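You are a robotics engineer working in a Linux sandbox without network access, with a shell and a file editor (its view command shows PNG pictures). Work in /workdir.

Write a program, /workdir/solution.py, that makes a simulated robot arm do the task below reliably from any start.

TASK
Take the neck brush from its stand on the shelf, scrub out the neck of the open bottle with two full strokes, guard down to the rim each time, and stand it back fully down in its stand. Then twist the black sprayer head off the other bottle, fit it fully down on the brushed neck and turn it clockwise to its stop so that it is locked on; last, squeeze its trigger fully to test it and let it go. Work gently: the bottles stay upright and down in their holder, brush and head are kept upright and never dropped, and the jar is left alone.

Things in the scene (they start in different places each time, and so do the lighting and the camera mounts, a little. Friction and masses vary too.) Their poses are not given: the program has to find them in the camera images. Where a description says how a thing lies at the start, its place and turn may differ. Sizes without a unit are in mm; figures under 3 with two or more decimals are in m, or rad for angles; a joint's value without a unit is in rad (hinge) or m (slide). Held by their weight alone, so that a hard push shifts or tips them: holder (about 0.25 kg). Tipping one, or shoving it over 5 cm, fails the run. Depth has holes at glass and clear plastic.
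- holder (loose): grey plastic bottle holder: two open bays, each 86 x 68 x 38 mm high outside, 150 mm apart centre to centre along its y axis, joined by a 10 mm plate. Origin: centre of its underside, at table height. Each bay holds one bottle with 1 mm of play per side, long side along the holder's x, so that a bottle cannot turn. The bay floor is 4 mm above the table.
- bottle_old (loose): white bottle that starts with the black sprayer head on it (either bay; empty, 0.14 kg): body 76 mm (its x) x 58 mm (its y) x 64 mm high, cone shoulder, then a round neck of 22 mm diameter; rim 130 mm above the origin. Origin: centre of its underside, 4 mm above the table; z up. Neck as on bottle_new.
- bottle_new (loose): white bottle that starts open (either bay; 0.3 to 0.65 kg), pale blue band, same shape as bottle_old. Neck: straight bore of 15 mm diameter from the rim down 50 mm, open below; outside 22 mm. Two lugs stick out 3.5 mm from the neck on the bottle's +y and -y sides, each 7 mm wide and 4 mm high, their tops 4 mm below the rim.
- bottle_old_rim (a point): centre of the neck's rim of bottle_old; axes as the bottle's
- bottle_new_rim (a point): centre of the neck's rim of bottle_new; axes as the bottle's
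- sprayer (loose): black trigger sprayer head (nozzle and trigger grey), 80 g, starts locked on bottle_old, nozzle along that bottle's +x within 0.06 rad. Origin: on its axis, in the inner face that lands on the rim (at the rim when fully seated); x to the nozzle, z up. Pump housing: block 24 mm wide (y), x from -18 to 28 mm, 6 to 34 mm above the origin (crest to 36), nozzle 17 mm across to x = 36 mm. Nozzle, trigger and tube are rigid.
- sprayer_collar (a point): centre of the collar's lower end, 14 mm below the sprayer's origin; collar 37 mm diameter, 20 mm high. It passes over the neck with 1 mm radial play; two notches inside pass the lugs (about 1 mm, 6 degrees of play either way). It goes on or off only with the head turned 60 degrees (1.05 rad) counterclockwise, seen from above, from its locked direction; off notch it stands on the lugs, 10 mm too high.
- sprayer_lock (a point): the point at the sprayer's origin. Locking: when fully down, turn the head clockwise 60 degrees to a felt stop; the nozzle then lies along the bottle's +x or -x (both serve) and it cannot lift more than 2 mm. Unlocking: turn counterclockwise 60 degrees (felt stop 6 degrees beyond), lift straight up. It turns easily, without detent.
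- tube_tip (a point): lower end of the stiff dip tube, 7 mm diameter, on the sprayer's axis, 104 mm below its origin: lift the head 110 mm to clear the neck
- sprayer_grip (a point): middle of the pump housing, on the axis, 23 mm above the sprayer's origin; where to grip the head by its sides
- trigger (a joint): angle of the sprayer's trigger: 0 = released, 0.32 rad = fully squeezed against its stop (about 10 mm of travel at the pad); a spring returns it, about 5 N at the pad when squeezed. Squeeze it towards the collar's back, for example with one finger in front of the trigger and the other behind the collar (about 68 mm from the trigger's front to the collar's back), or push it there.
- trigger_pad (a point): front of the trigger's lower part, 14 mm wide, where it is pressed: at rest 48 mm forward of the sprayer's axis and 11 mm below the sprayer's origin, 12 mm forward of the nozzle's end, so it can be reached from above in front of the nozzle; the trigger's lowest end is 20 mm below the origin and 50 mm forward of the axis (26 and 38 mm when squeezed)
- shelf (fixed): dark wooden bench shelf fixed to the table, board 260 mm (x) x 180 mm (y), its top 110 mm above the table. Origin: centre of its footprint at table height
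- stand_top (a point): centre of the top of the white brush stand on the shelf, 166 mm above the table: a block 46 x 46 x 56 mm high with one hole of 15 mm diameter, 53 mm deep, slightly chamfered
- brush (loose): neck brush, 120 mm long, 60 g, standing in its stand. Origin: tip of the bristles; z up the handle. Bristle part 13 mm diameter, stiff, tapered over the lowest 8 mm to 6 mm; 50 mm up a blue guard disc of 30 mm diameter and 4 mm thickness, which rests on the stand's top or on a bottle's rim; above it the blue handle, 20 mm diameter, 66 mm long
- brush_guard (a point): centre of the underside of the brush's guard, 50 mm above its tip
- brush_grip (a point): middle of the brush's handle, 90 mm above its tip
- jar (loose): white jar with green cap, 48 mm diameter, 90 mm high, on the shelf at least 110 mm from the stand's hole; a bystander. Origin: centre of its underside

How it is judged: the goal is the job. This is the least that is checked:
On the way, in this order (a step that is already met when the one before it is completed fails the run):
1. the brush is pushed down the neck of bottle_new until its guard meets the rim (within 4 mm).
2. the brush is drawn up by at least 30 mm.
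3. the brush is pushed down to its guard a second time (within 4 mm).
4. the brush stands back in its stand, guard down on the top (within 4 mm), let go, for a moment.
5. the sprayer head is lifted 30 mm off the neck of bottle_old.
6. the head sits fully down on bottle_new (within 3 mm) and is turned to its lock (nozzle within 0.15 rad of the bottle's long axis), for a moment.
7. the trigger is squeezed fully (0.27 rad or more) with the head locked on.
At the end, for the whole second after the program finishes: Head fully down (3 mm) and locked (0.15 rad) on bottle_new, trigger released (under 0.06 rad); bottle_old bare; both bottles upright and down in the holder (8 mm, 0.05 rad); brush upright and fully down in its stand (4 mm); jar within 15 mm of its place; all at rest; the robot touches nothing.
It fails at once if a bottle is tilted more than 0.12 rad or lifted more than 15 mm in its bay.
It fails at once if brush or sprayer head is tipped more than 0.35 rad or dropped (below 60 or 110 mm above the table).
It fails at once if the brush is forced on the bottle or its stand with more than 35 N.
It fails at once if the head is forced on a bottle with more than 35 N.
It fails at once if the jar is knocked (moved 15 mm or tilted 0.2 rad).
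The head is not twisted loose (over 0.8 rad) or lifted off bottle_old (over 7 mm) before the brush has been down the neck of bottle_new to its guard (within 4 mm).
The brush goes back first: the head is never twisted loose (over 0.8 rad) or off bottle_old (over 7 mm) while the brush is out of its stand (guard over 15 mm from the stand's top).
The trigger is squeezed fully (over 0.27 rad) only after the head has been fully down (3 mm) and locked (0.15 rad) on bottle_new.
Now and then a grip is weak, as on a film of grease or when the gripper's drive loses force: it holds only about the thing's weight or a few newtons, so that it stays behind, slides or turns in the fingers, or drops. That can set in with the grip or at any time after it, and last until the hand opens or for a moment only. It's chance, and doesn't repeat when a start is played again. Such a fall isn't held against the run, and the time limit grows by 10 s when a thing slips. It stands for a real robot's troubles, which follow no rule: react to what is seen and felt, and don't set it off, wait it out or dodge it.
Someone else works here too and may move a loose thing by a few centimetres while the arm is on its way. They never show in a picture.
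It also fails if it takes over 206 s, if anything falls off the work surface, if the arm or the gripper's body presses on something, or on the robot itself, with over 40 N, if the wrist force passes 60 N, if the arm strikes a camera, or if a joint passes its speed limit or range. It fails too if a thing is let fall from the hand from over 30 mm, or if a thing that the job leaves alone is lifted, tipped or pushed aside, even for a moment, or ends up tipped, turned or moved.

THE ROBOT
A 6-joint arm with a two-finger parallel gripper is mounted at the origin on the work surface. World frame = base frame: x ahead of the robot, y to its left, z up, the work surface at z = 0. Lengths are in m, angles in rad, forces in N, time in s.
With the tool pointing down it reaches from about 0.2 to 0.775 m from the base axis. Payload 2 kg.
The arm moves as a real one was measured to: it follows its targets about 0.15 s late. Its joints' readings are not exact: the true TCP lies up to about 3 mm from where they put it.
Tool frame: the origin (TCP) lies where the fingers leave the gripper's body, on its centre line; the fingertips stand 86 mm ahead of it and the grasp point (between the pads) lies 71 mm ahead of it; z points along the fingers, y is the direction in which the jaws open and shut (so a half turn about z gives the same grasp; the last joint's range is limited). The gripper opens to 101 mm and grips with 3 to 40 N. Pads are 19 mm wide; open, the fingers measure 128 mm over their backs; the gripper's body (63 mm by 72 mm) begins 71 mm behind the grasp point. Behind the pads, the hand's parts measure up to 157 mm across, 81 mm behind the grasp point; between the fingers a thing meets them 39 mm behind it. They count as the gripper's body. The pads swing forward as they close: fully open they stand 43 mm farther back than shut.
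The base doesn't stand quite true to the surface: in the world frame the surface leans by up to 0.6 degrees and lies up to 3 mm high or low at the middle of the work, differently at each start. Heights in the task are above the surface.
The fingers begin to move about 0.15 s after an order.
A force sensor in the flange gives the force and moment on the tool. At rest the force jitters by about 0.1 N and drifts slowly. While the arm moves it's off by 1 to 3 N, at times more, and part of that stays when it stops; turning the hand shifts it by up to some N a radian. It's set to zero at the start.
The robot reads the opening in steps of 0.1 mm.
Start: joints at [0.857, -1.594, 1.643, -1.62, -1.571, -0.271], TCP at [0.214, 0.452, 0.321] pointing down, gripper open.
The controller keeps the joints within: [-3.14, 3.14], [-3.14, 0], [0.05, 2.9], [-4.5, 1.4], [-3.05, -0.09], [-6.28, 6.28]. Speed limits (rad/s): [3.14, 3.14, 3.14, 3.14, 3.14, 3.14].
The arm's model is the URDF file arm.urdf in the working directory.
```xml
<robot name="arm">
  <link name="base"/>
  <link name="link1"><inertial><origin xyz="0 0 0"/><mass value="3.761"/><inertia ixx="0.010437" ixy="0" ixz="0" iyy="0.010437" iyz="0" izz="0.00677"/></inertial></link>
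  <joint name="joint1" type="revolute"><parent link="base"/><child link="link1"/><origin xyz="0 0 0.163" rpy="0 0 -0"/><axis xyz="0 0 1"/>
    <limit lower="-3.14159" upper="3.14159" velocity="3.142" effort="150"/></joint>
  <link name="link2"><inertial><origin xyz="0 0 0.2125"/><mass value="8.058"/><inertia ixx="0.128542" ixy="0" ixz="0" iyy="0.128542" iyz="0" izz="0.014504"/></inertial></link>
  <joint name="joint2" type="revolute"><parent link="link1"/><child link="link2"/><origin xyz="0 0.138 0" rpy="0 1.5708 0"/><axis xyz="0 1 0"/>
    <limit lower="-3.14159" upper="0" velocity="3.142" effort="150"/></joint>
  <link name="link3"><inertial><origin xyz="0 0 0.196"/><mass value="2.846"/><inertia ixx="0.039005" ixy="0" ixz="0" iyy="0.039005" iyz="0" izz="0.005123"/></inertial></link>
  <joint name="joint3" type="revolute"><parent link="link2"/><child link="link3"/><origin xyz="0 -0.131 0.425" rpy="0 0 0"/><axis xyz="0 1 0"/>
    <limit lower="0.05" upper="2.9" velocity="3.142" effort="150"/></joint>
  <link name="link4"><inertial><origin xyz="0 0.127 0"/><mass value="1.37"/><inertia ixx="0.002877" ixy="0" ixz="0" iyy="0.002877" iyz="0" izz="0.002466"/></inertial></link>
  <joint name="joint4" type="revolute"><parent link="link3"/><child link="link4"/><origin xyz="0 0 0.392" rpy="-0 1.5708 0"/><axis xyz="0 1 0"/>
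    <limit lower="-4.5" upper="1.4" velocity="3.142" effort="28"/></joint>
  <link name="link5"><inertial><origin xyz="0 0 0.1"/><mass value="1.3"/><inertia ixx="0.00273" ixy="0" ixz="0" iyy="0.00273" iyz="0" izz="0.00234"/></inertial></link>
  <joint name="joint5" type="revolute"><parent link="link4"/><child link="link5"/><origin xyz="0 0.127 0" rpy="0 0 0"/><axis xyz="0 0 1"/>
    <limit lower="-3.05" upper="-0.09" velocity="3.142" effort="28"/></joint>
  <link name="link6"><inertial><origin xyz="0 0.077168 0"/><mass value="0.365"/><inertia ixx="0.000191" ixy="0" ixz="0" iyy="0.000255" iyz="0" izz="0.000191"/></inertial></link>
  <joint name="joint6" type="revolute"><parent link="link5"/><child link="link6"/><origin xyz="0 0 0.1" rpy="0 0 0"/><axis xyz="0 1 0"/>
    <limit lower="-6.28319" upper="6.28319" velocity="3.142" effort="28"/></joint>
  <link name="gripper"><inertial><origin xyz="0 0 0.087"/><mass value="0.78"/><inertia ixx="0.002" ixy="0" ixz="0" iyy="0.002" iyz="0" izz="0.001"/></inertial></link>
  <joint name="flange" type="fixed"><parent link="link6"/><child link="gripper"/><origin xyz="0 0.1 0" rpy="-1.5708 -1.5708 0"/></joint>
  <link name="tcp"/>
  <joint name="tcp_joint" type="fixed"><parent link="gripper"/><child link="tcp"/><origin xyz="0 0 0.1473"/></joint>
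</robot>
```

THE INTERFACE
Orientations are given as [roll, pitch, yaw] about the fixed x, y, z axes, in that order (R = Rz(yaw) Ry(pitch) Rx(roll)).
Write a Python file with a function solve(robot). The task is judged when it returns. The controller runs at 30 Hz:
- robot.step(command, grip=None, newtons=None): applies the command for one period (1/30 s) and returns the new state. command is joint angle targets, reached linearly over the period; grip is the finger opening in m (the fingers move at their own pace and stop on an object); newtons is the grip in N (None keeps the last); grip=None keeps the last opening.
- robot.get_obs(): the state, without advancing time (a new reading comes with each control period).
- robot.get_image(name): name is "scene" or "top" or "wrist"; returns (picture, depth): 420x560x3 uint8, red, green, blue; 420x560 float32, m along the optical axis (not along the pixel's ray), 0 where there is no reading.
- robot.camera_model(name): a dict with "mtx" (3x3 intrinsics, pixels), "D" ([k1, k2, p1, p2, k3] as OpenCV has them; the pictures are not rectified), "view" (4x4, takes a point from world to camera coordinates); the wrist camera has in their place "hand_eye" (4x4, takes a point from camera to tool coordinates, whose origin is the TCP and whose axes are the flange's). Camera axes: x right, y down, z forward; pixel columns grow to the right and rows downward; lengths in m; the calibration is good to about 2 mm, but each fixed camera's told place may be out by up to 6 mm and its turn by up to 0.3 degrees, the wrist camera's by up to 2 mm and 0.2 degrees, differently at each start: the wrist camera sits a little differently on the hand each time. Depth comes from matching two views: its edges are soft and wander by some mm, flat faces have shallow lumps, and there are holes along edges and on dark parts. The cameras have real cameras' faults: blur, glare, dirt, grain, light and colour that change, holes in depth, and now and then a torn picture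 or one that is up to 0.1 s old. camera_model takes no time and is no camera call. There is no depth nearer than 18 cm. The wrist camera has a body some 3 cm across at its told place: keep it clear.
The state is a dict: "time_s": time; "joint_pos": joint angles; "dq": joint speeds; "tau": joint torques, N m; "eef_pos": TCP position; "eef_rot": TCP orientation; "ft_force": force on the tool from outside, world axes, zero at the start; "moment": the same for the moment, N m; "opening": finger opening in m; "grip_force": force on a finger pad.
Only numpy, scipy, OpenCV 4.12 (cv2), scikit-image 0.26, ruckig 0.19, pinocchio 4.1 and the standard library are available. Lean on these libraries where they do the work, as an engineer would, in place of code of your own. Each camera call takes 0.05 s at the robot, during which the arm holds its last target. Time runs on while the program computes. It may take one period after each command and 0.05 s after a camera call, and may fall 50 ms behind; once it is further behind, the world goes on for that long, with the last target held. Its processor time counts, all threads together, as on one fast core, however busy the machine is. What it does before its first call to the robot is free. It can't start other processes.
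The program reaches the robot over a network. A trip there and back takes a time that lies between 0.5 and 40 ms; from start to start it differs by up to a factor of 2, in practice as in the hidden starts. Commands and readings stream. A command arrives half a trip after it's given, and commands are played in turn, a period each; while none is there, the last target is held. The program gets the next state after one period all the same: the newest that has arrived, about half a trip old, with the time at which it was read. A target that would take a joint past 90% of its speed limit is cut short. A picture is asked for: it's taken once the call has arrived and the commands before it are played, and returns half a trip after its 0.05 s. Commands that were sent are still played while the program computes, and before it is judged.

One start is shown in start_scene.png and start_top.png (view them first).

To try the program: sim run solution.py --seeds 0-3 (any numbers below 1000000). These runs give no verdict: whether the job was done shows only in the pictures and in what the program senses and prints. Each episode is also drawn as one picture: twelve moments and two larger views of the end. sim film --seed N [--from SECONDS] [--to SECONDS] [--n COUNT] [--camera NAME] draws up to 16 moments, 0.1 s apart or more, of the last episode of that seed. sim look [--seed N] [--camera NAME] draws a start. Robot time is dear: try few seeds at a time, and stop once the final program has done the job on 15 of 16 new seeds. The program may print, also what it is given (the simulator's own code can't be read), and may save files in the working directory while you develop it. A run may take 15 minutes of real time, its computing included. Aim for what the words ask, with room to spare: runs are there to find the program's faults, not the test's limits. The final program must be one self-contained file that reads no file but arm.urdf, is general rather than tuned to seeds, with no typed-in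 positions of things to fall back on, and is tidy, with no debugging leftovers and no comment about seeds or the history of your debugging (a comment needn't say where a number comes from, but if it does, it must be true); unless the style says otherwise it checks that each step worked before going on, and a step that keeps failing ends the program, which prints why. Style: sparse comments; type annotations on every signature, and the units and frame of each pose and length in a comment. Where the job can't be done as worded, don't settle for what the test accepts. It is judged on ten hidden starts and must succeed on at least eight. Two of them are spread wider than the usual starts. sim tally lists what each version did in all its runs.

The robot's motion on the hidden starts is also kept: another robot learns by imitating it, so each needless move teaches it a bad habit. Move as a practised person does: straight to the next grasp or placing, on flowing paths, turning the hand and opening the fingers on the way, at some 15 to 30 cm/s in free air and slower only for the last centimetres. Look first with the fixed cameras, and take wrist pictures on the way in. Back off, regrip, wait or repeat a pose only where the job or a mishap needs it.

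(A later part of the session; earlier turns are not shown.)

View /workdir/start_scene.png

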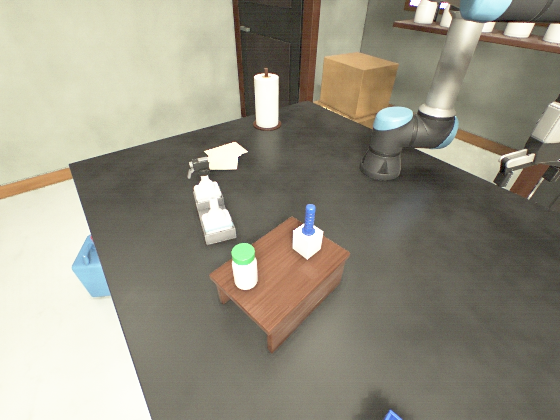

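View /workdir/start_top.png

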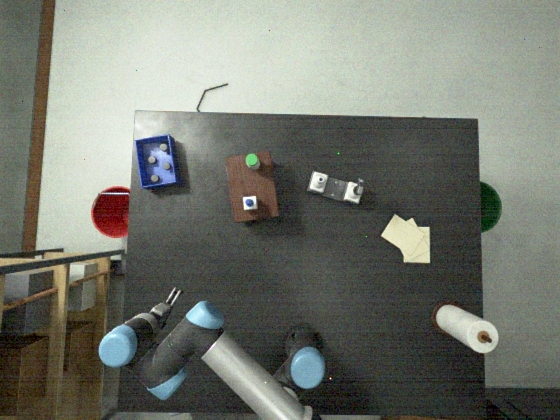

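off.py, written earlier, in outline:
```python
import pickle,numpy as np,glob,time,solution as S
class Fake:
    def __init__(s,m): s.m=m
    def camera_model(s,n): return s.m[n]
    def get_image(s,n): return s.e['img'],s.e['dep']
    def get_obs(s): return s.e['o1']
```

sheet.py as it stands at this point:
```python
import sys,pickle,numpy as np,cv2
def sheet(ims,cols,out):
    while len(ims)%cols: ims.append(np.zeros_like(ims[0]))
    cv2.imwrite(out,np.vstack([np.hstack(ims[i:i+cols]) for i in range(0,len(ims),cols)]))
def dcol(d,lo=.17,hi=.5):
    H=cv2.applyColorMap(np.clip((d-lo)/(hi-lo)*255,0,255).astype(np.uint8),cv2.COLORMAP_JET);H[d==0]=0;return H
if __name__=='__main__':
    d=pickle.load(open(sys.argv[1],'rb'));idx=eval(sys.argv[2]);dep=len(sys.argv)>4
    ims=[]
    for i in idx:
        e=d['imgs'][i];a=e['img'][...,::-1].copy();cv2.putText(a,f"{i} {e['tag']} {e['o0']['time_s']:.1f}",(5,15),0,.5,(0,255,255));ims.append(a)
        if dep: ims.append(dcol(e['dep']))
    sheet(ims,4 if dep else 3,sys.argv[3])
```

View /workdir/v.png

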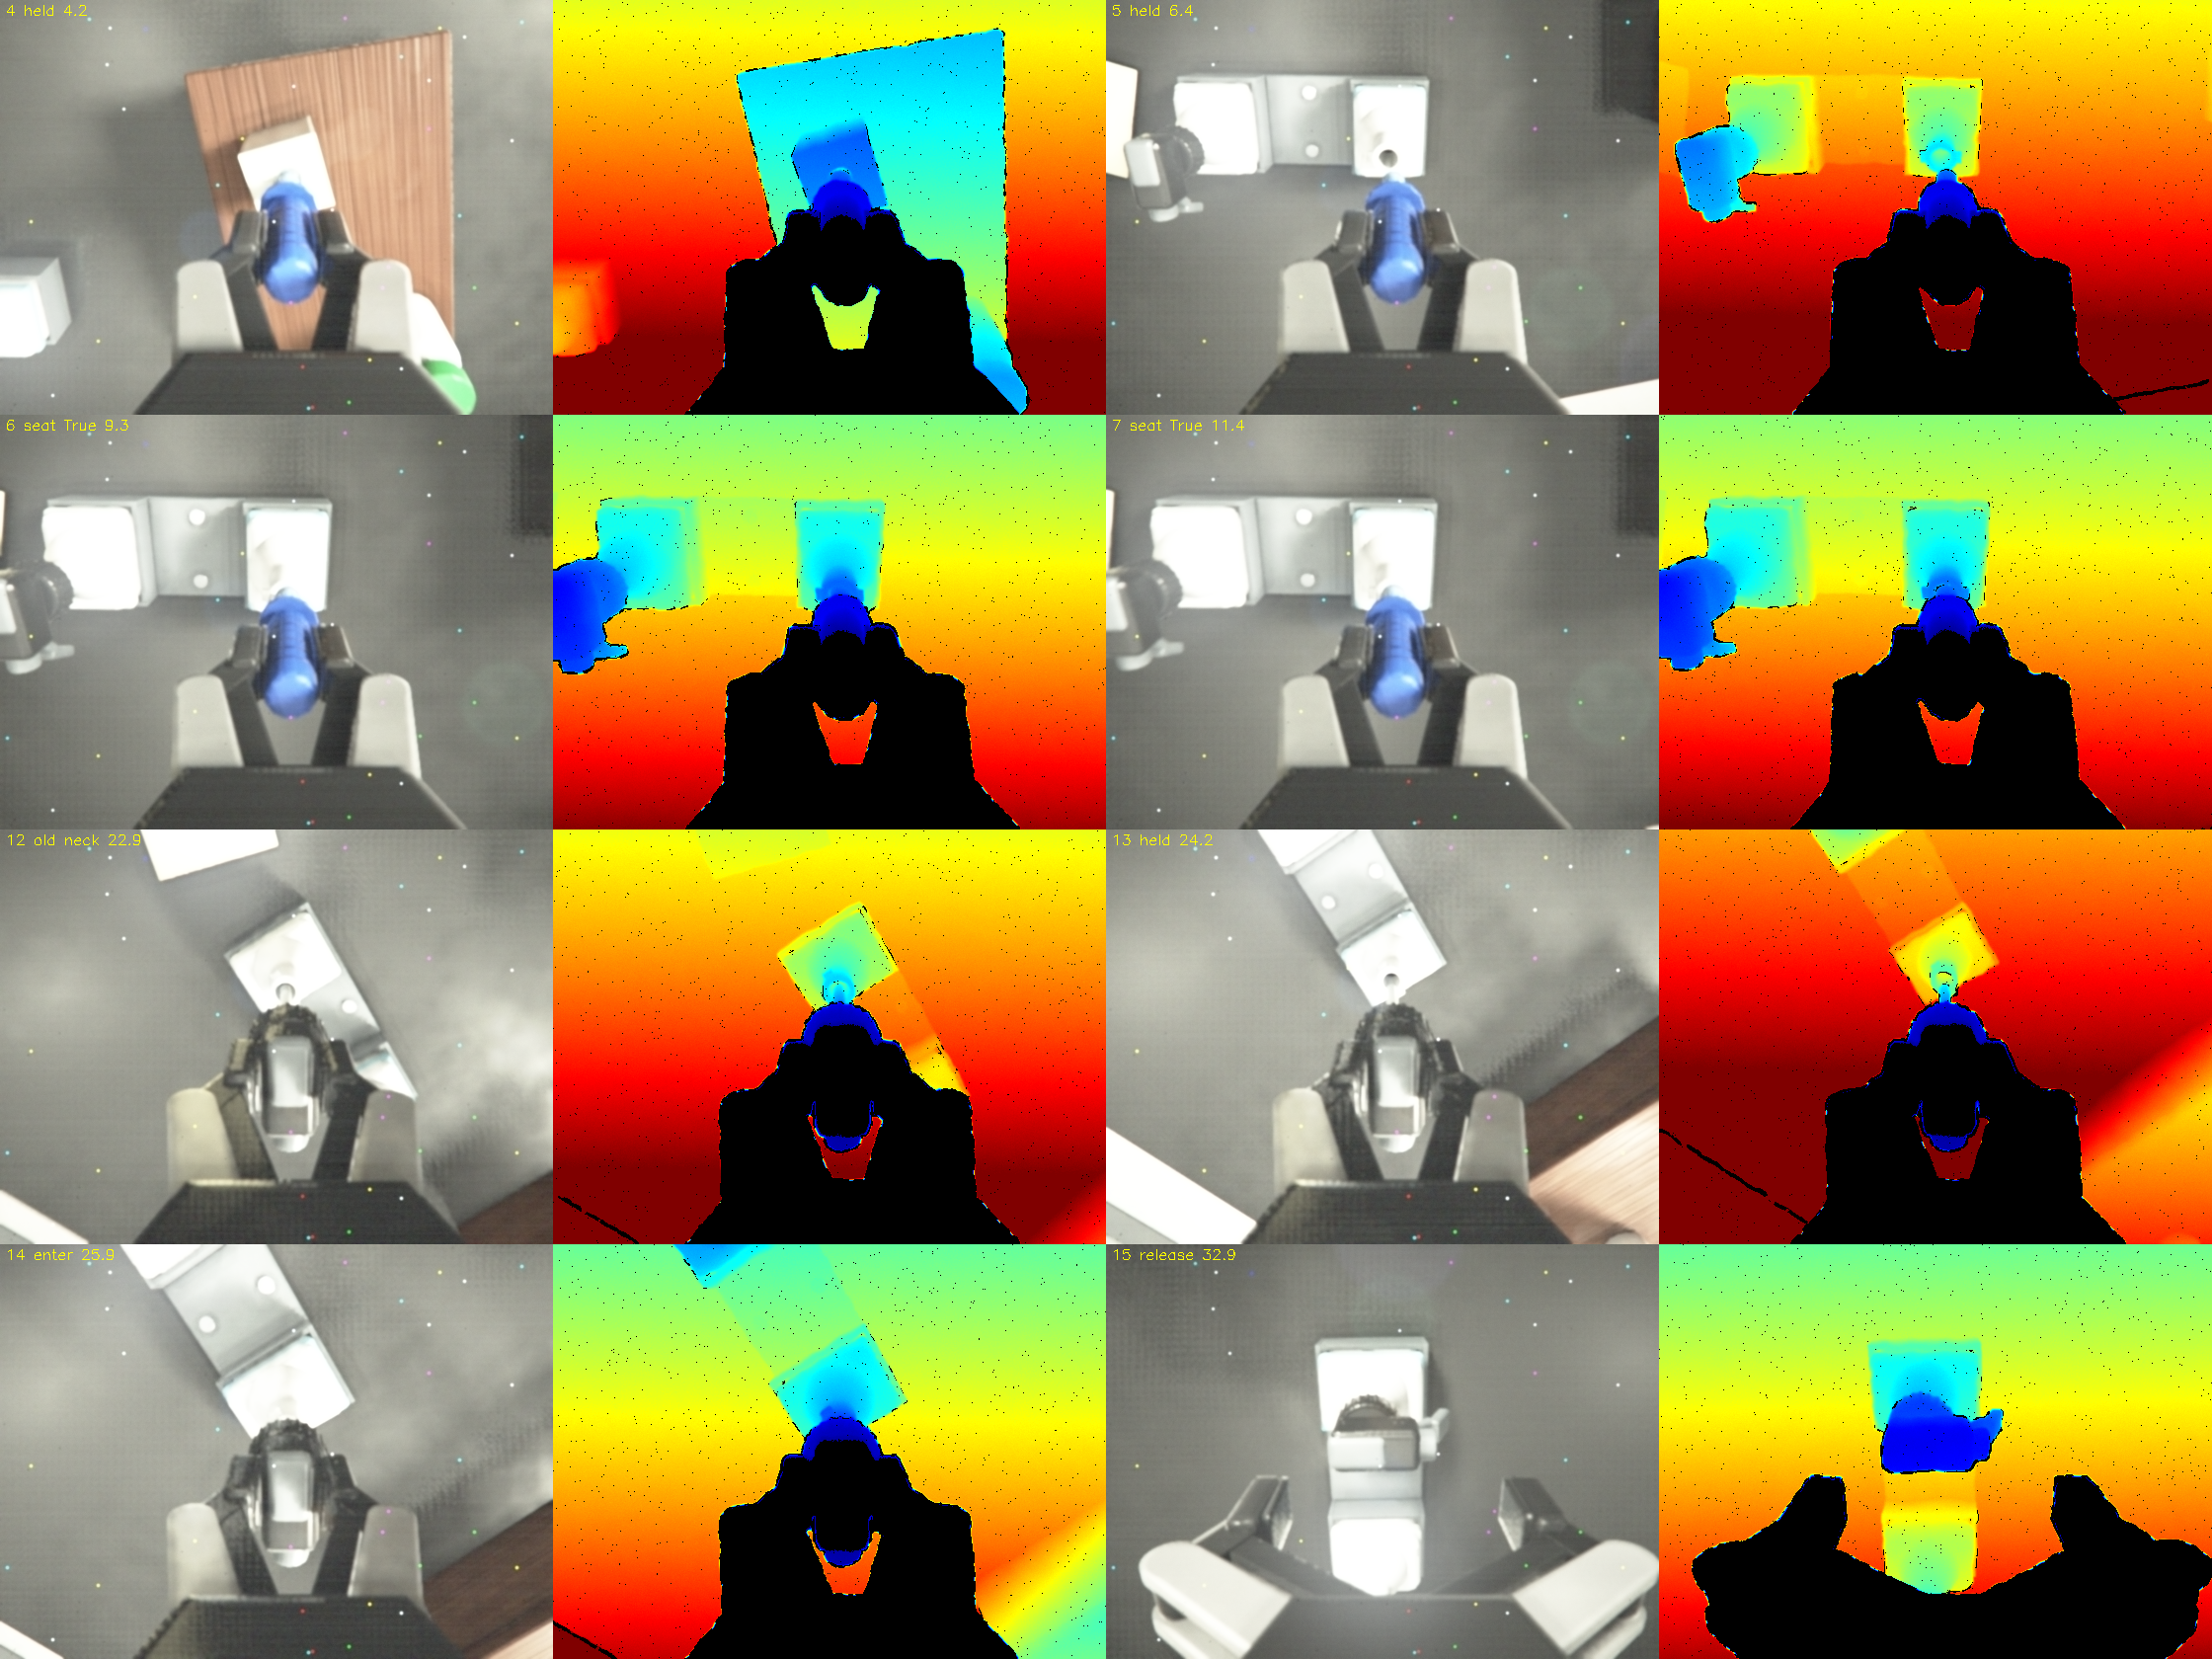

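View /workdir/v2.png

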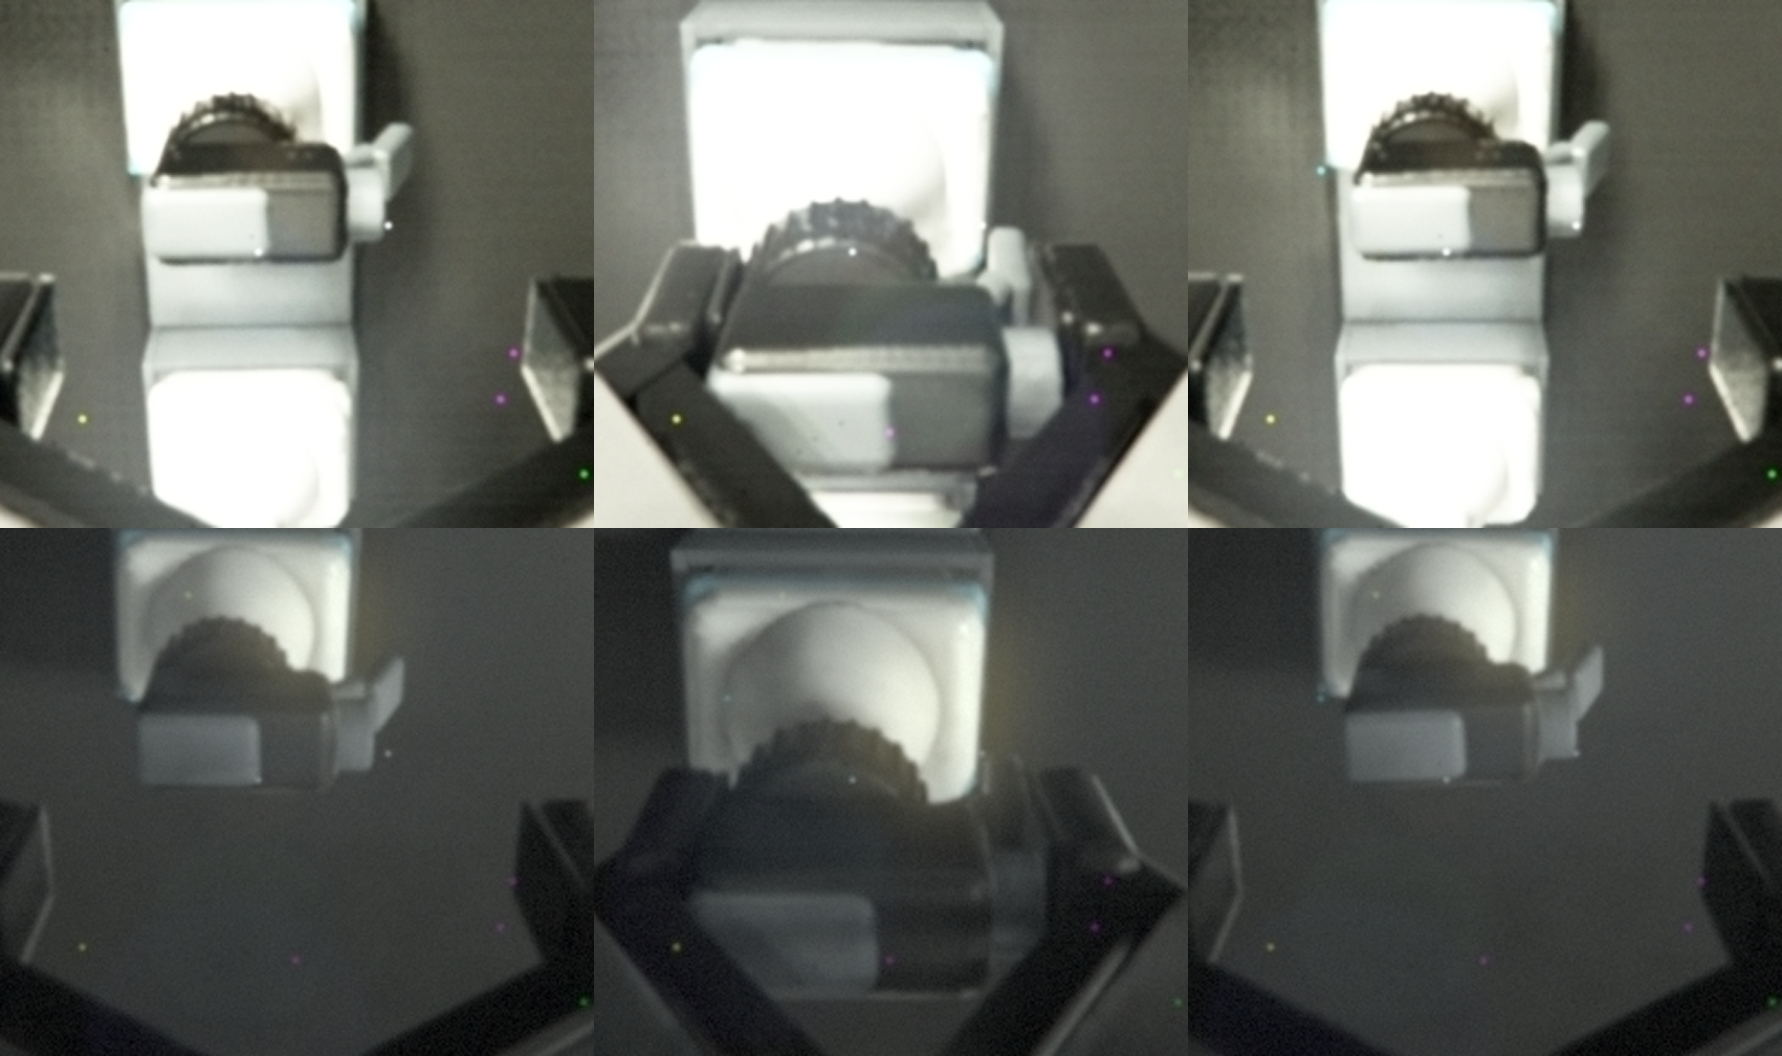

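```bash
cd /workdir; cp data/run_7510.pkl data/p0.pkl; cp data/run_1757.pkl data/p1.pkl; cat > t1.py <<'E'
from off import *
import cv2
from sheet import sheet
ims=[]
for f,new,Y in(('p0',[.5638,-.102,.1366],-.277),('p1',[.5739,-.0251,.1345],.285)):
    d=pickle.load(open(f'data/{f}.pkl','rb'));F=Fake(d['m']);c=S.Camera(F,'wrist');I=d['imgs'];F.e=I[0];c.align_to_fingers();new=np.array(new)
    for e in I[-3:]:
        F.e=e;v=c.look();o=(v.points-new)@S.turn(Y)*1e3
        k=(abs(o[:,1])<10)&(o[:,0]>25)&(o[:,0]<60)&(o[:,2]>-32)&(o[:,2]<-12);print(k.sum(),np.percentile(o[k,0],[50,90]) if k.any() else 0)
        o=o[abs(o[:,1])<12];a=np.zeros((500,500,3),np.uint8);a[::50]=a[:,::50]=(0,80,0);r=((50-o[:,2])*5).astype(int);cc=((o[:,0]+30)*5).astype(int);k=(r>=0)&(r<500)&(cc>=0)&(cc<500);a[r[k],cc[k]]=255;ims.append(a)
    for i,p in((9,None),(15,new)):
        F.e=I[i];v=c.look();p=np.r_[I[i]['o1']['eef_pos'][:2],.135] if p is None else p
        for y in(Y,Y+np.pi,Y+.5,Y+1):
            fs=S.fit_shape
            def w(*a):
                r=fs(*a);print(i,round(y-Y,2),len(a[0]),round(r[1]/len(a[0]),2),r[0].position*1e3,round(r[0].yaw-Y,3));return r
            S.fit_shape=w;S.find_standing(v,S.HEAD,p,y);S.fit_shape=fs
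sheet(ims,3,'v.png')
E
python3 t1.py
```

View /workdir/v.png

```text
3 [47.9 47.9]
80 [34.6 36.5]
1 [46. 46.]
9 0.0 4279 0.9 [ 522.9 -244.   135.5] -0.02
9 3.14 4284 0.5 [ 530.8 -250.5  135.6] 2.95
9 0.5 4283 0.9 [ 521.9 -248.2  135.5] 0.092
9 1.0 4284 0.9 [ 521.9 -248.2  135.5] 0.089
15 0.0 5662 0.89 [ 563.9 -102.   136.6] 0.015
15 3.14 5734 0.57 [ 576.5 -105.5  135.9] 3.133
15 0.5 5681 0.9 [ 563.7 -102.   136.6] 0.016
15 1.0 5731 0.88 [ 563.7 -102.   136.6] 0.014
1 [45. 45.]
63 [35.4 37.1]
2 [44.3 45.4]
9 0.0 4017 0.89 [534.6 117.8 134.5] 0.061
9 3.14 4026 0.49 [542.5 124.9 134.7] 3.371
9 0.5 4023 0.89 [534.6 117.8 134.5] 0.059
9 1.0 4026 0.89 [534.6 117.8 134.5] 0.061
15 0.0 5644 0.9 [573.4 -25.2 134.4] 0.009
15 3.14 5718 0.59 [584.6 -21.8 133.8] 3.138
15 0.5 5654 0.9 [573.3 -25.3 134.5] 0.015
15 1.0 5710 0.9 [573.9 -25.1 134.4] 0.012
```

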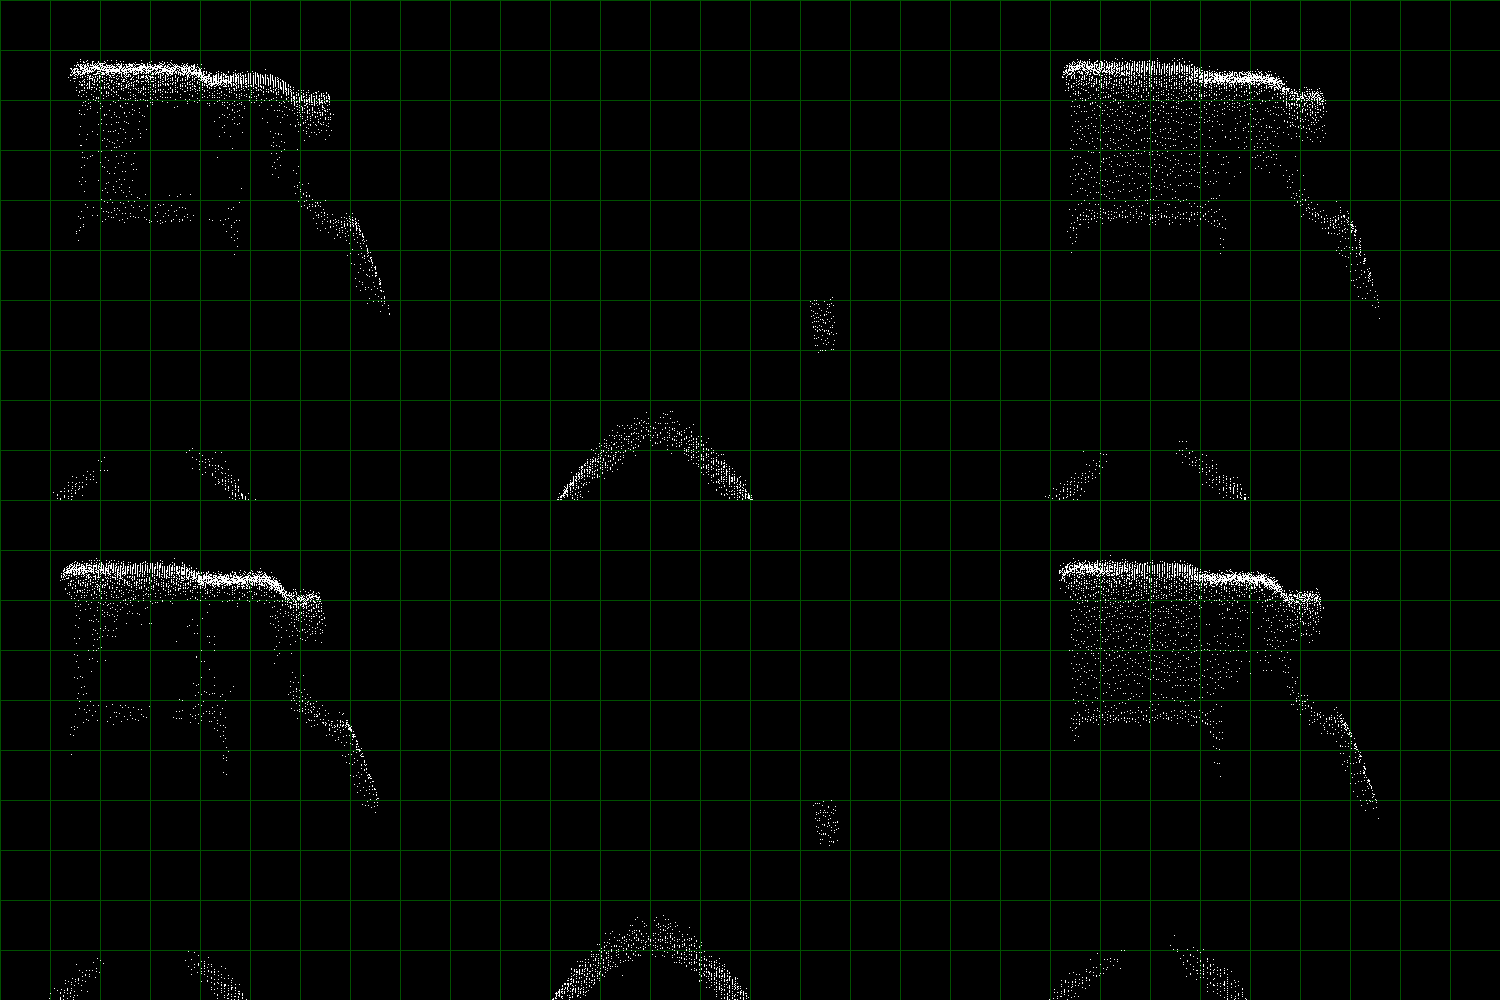

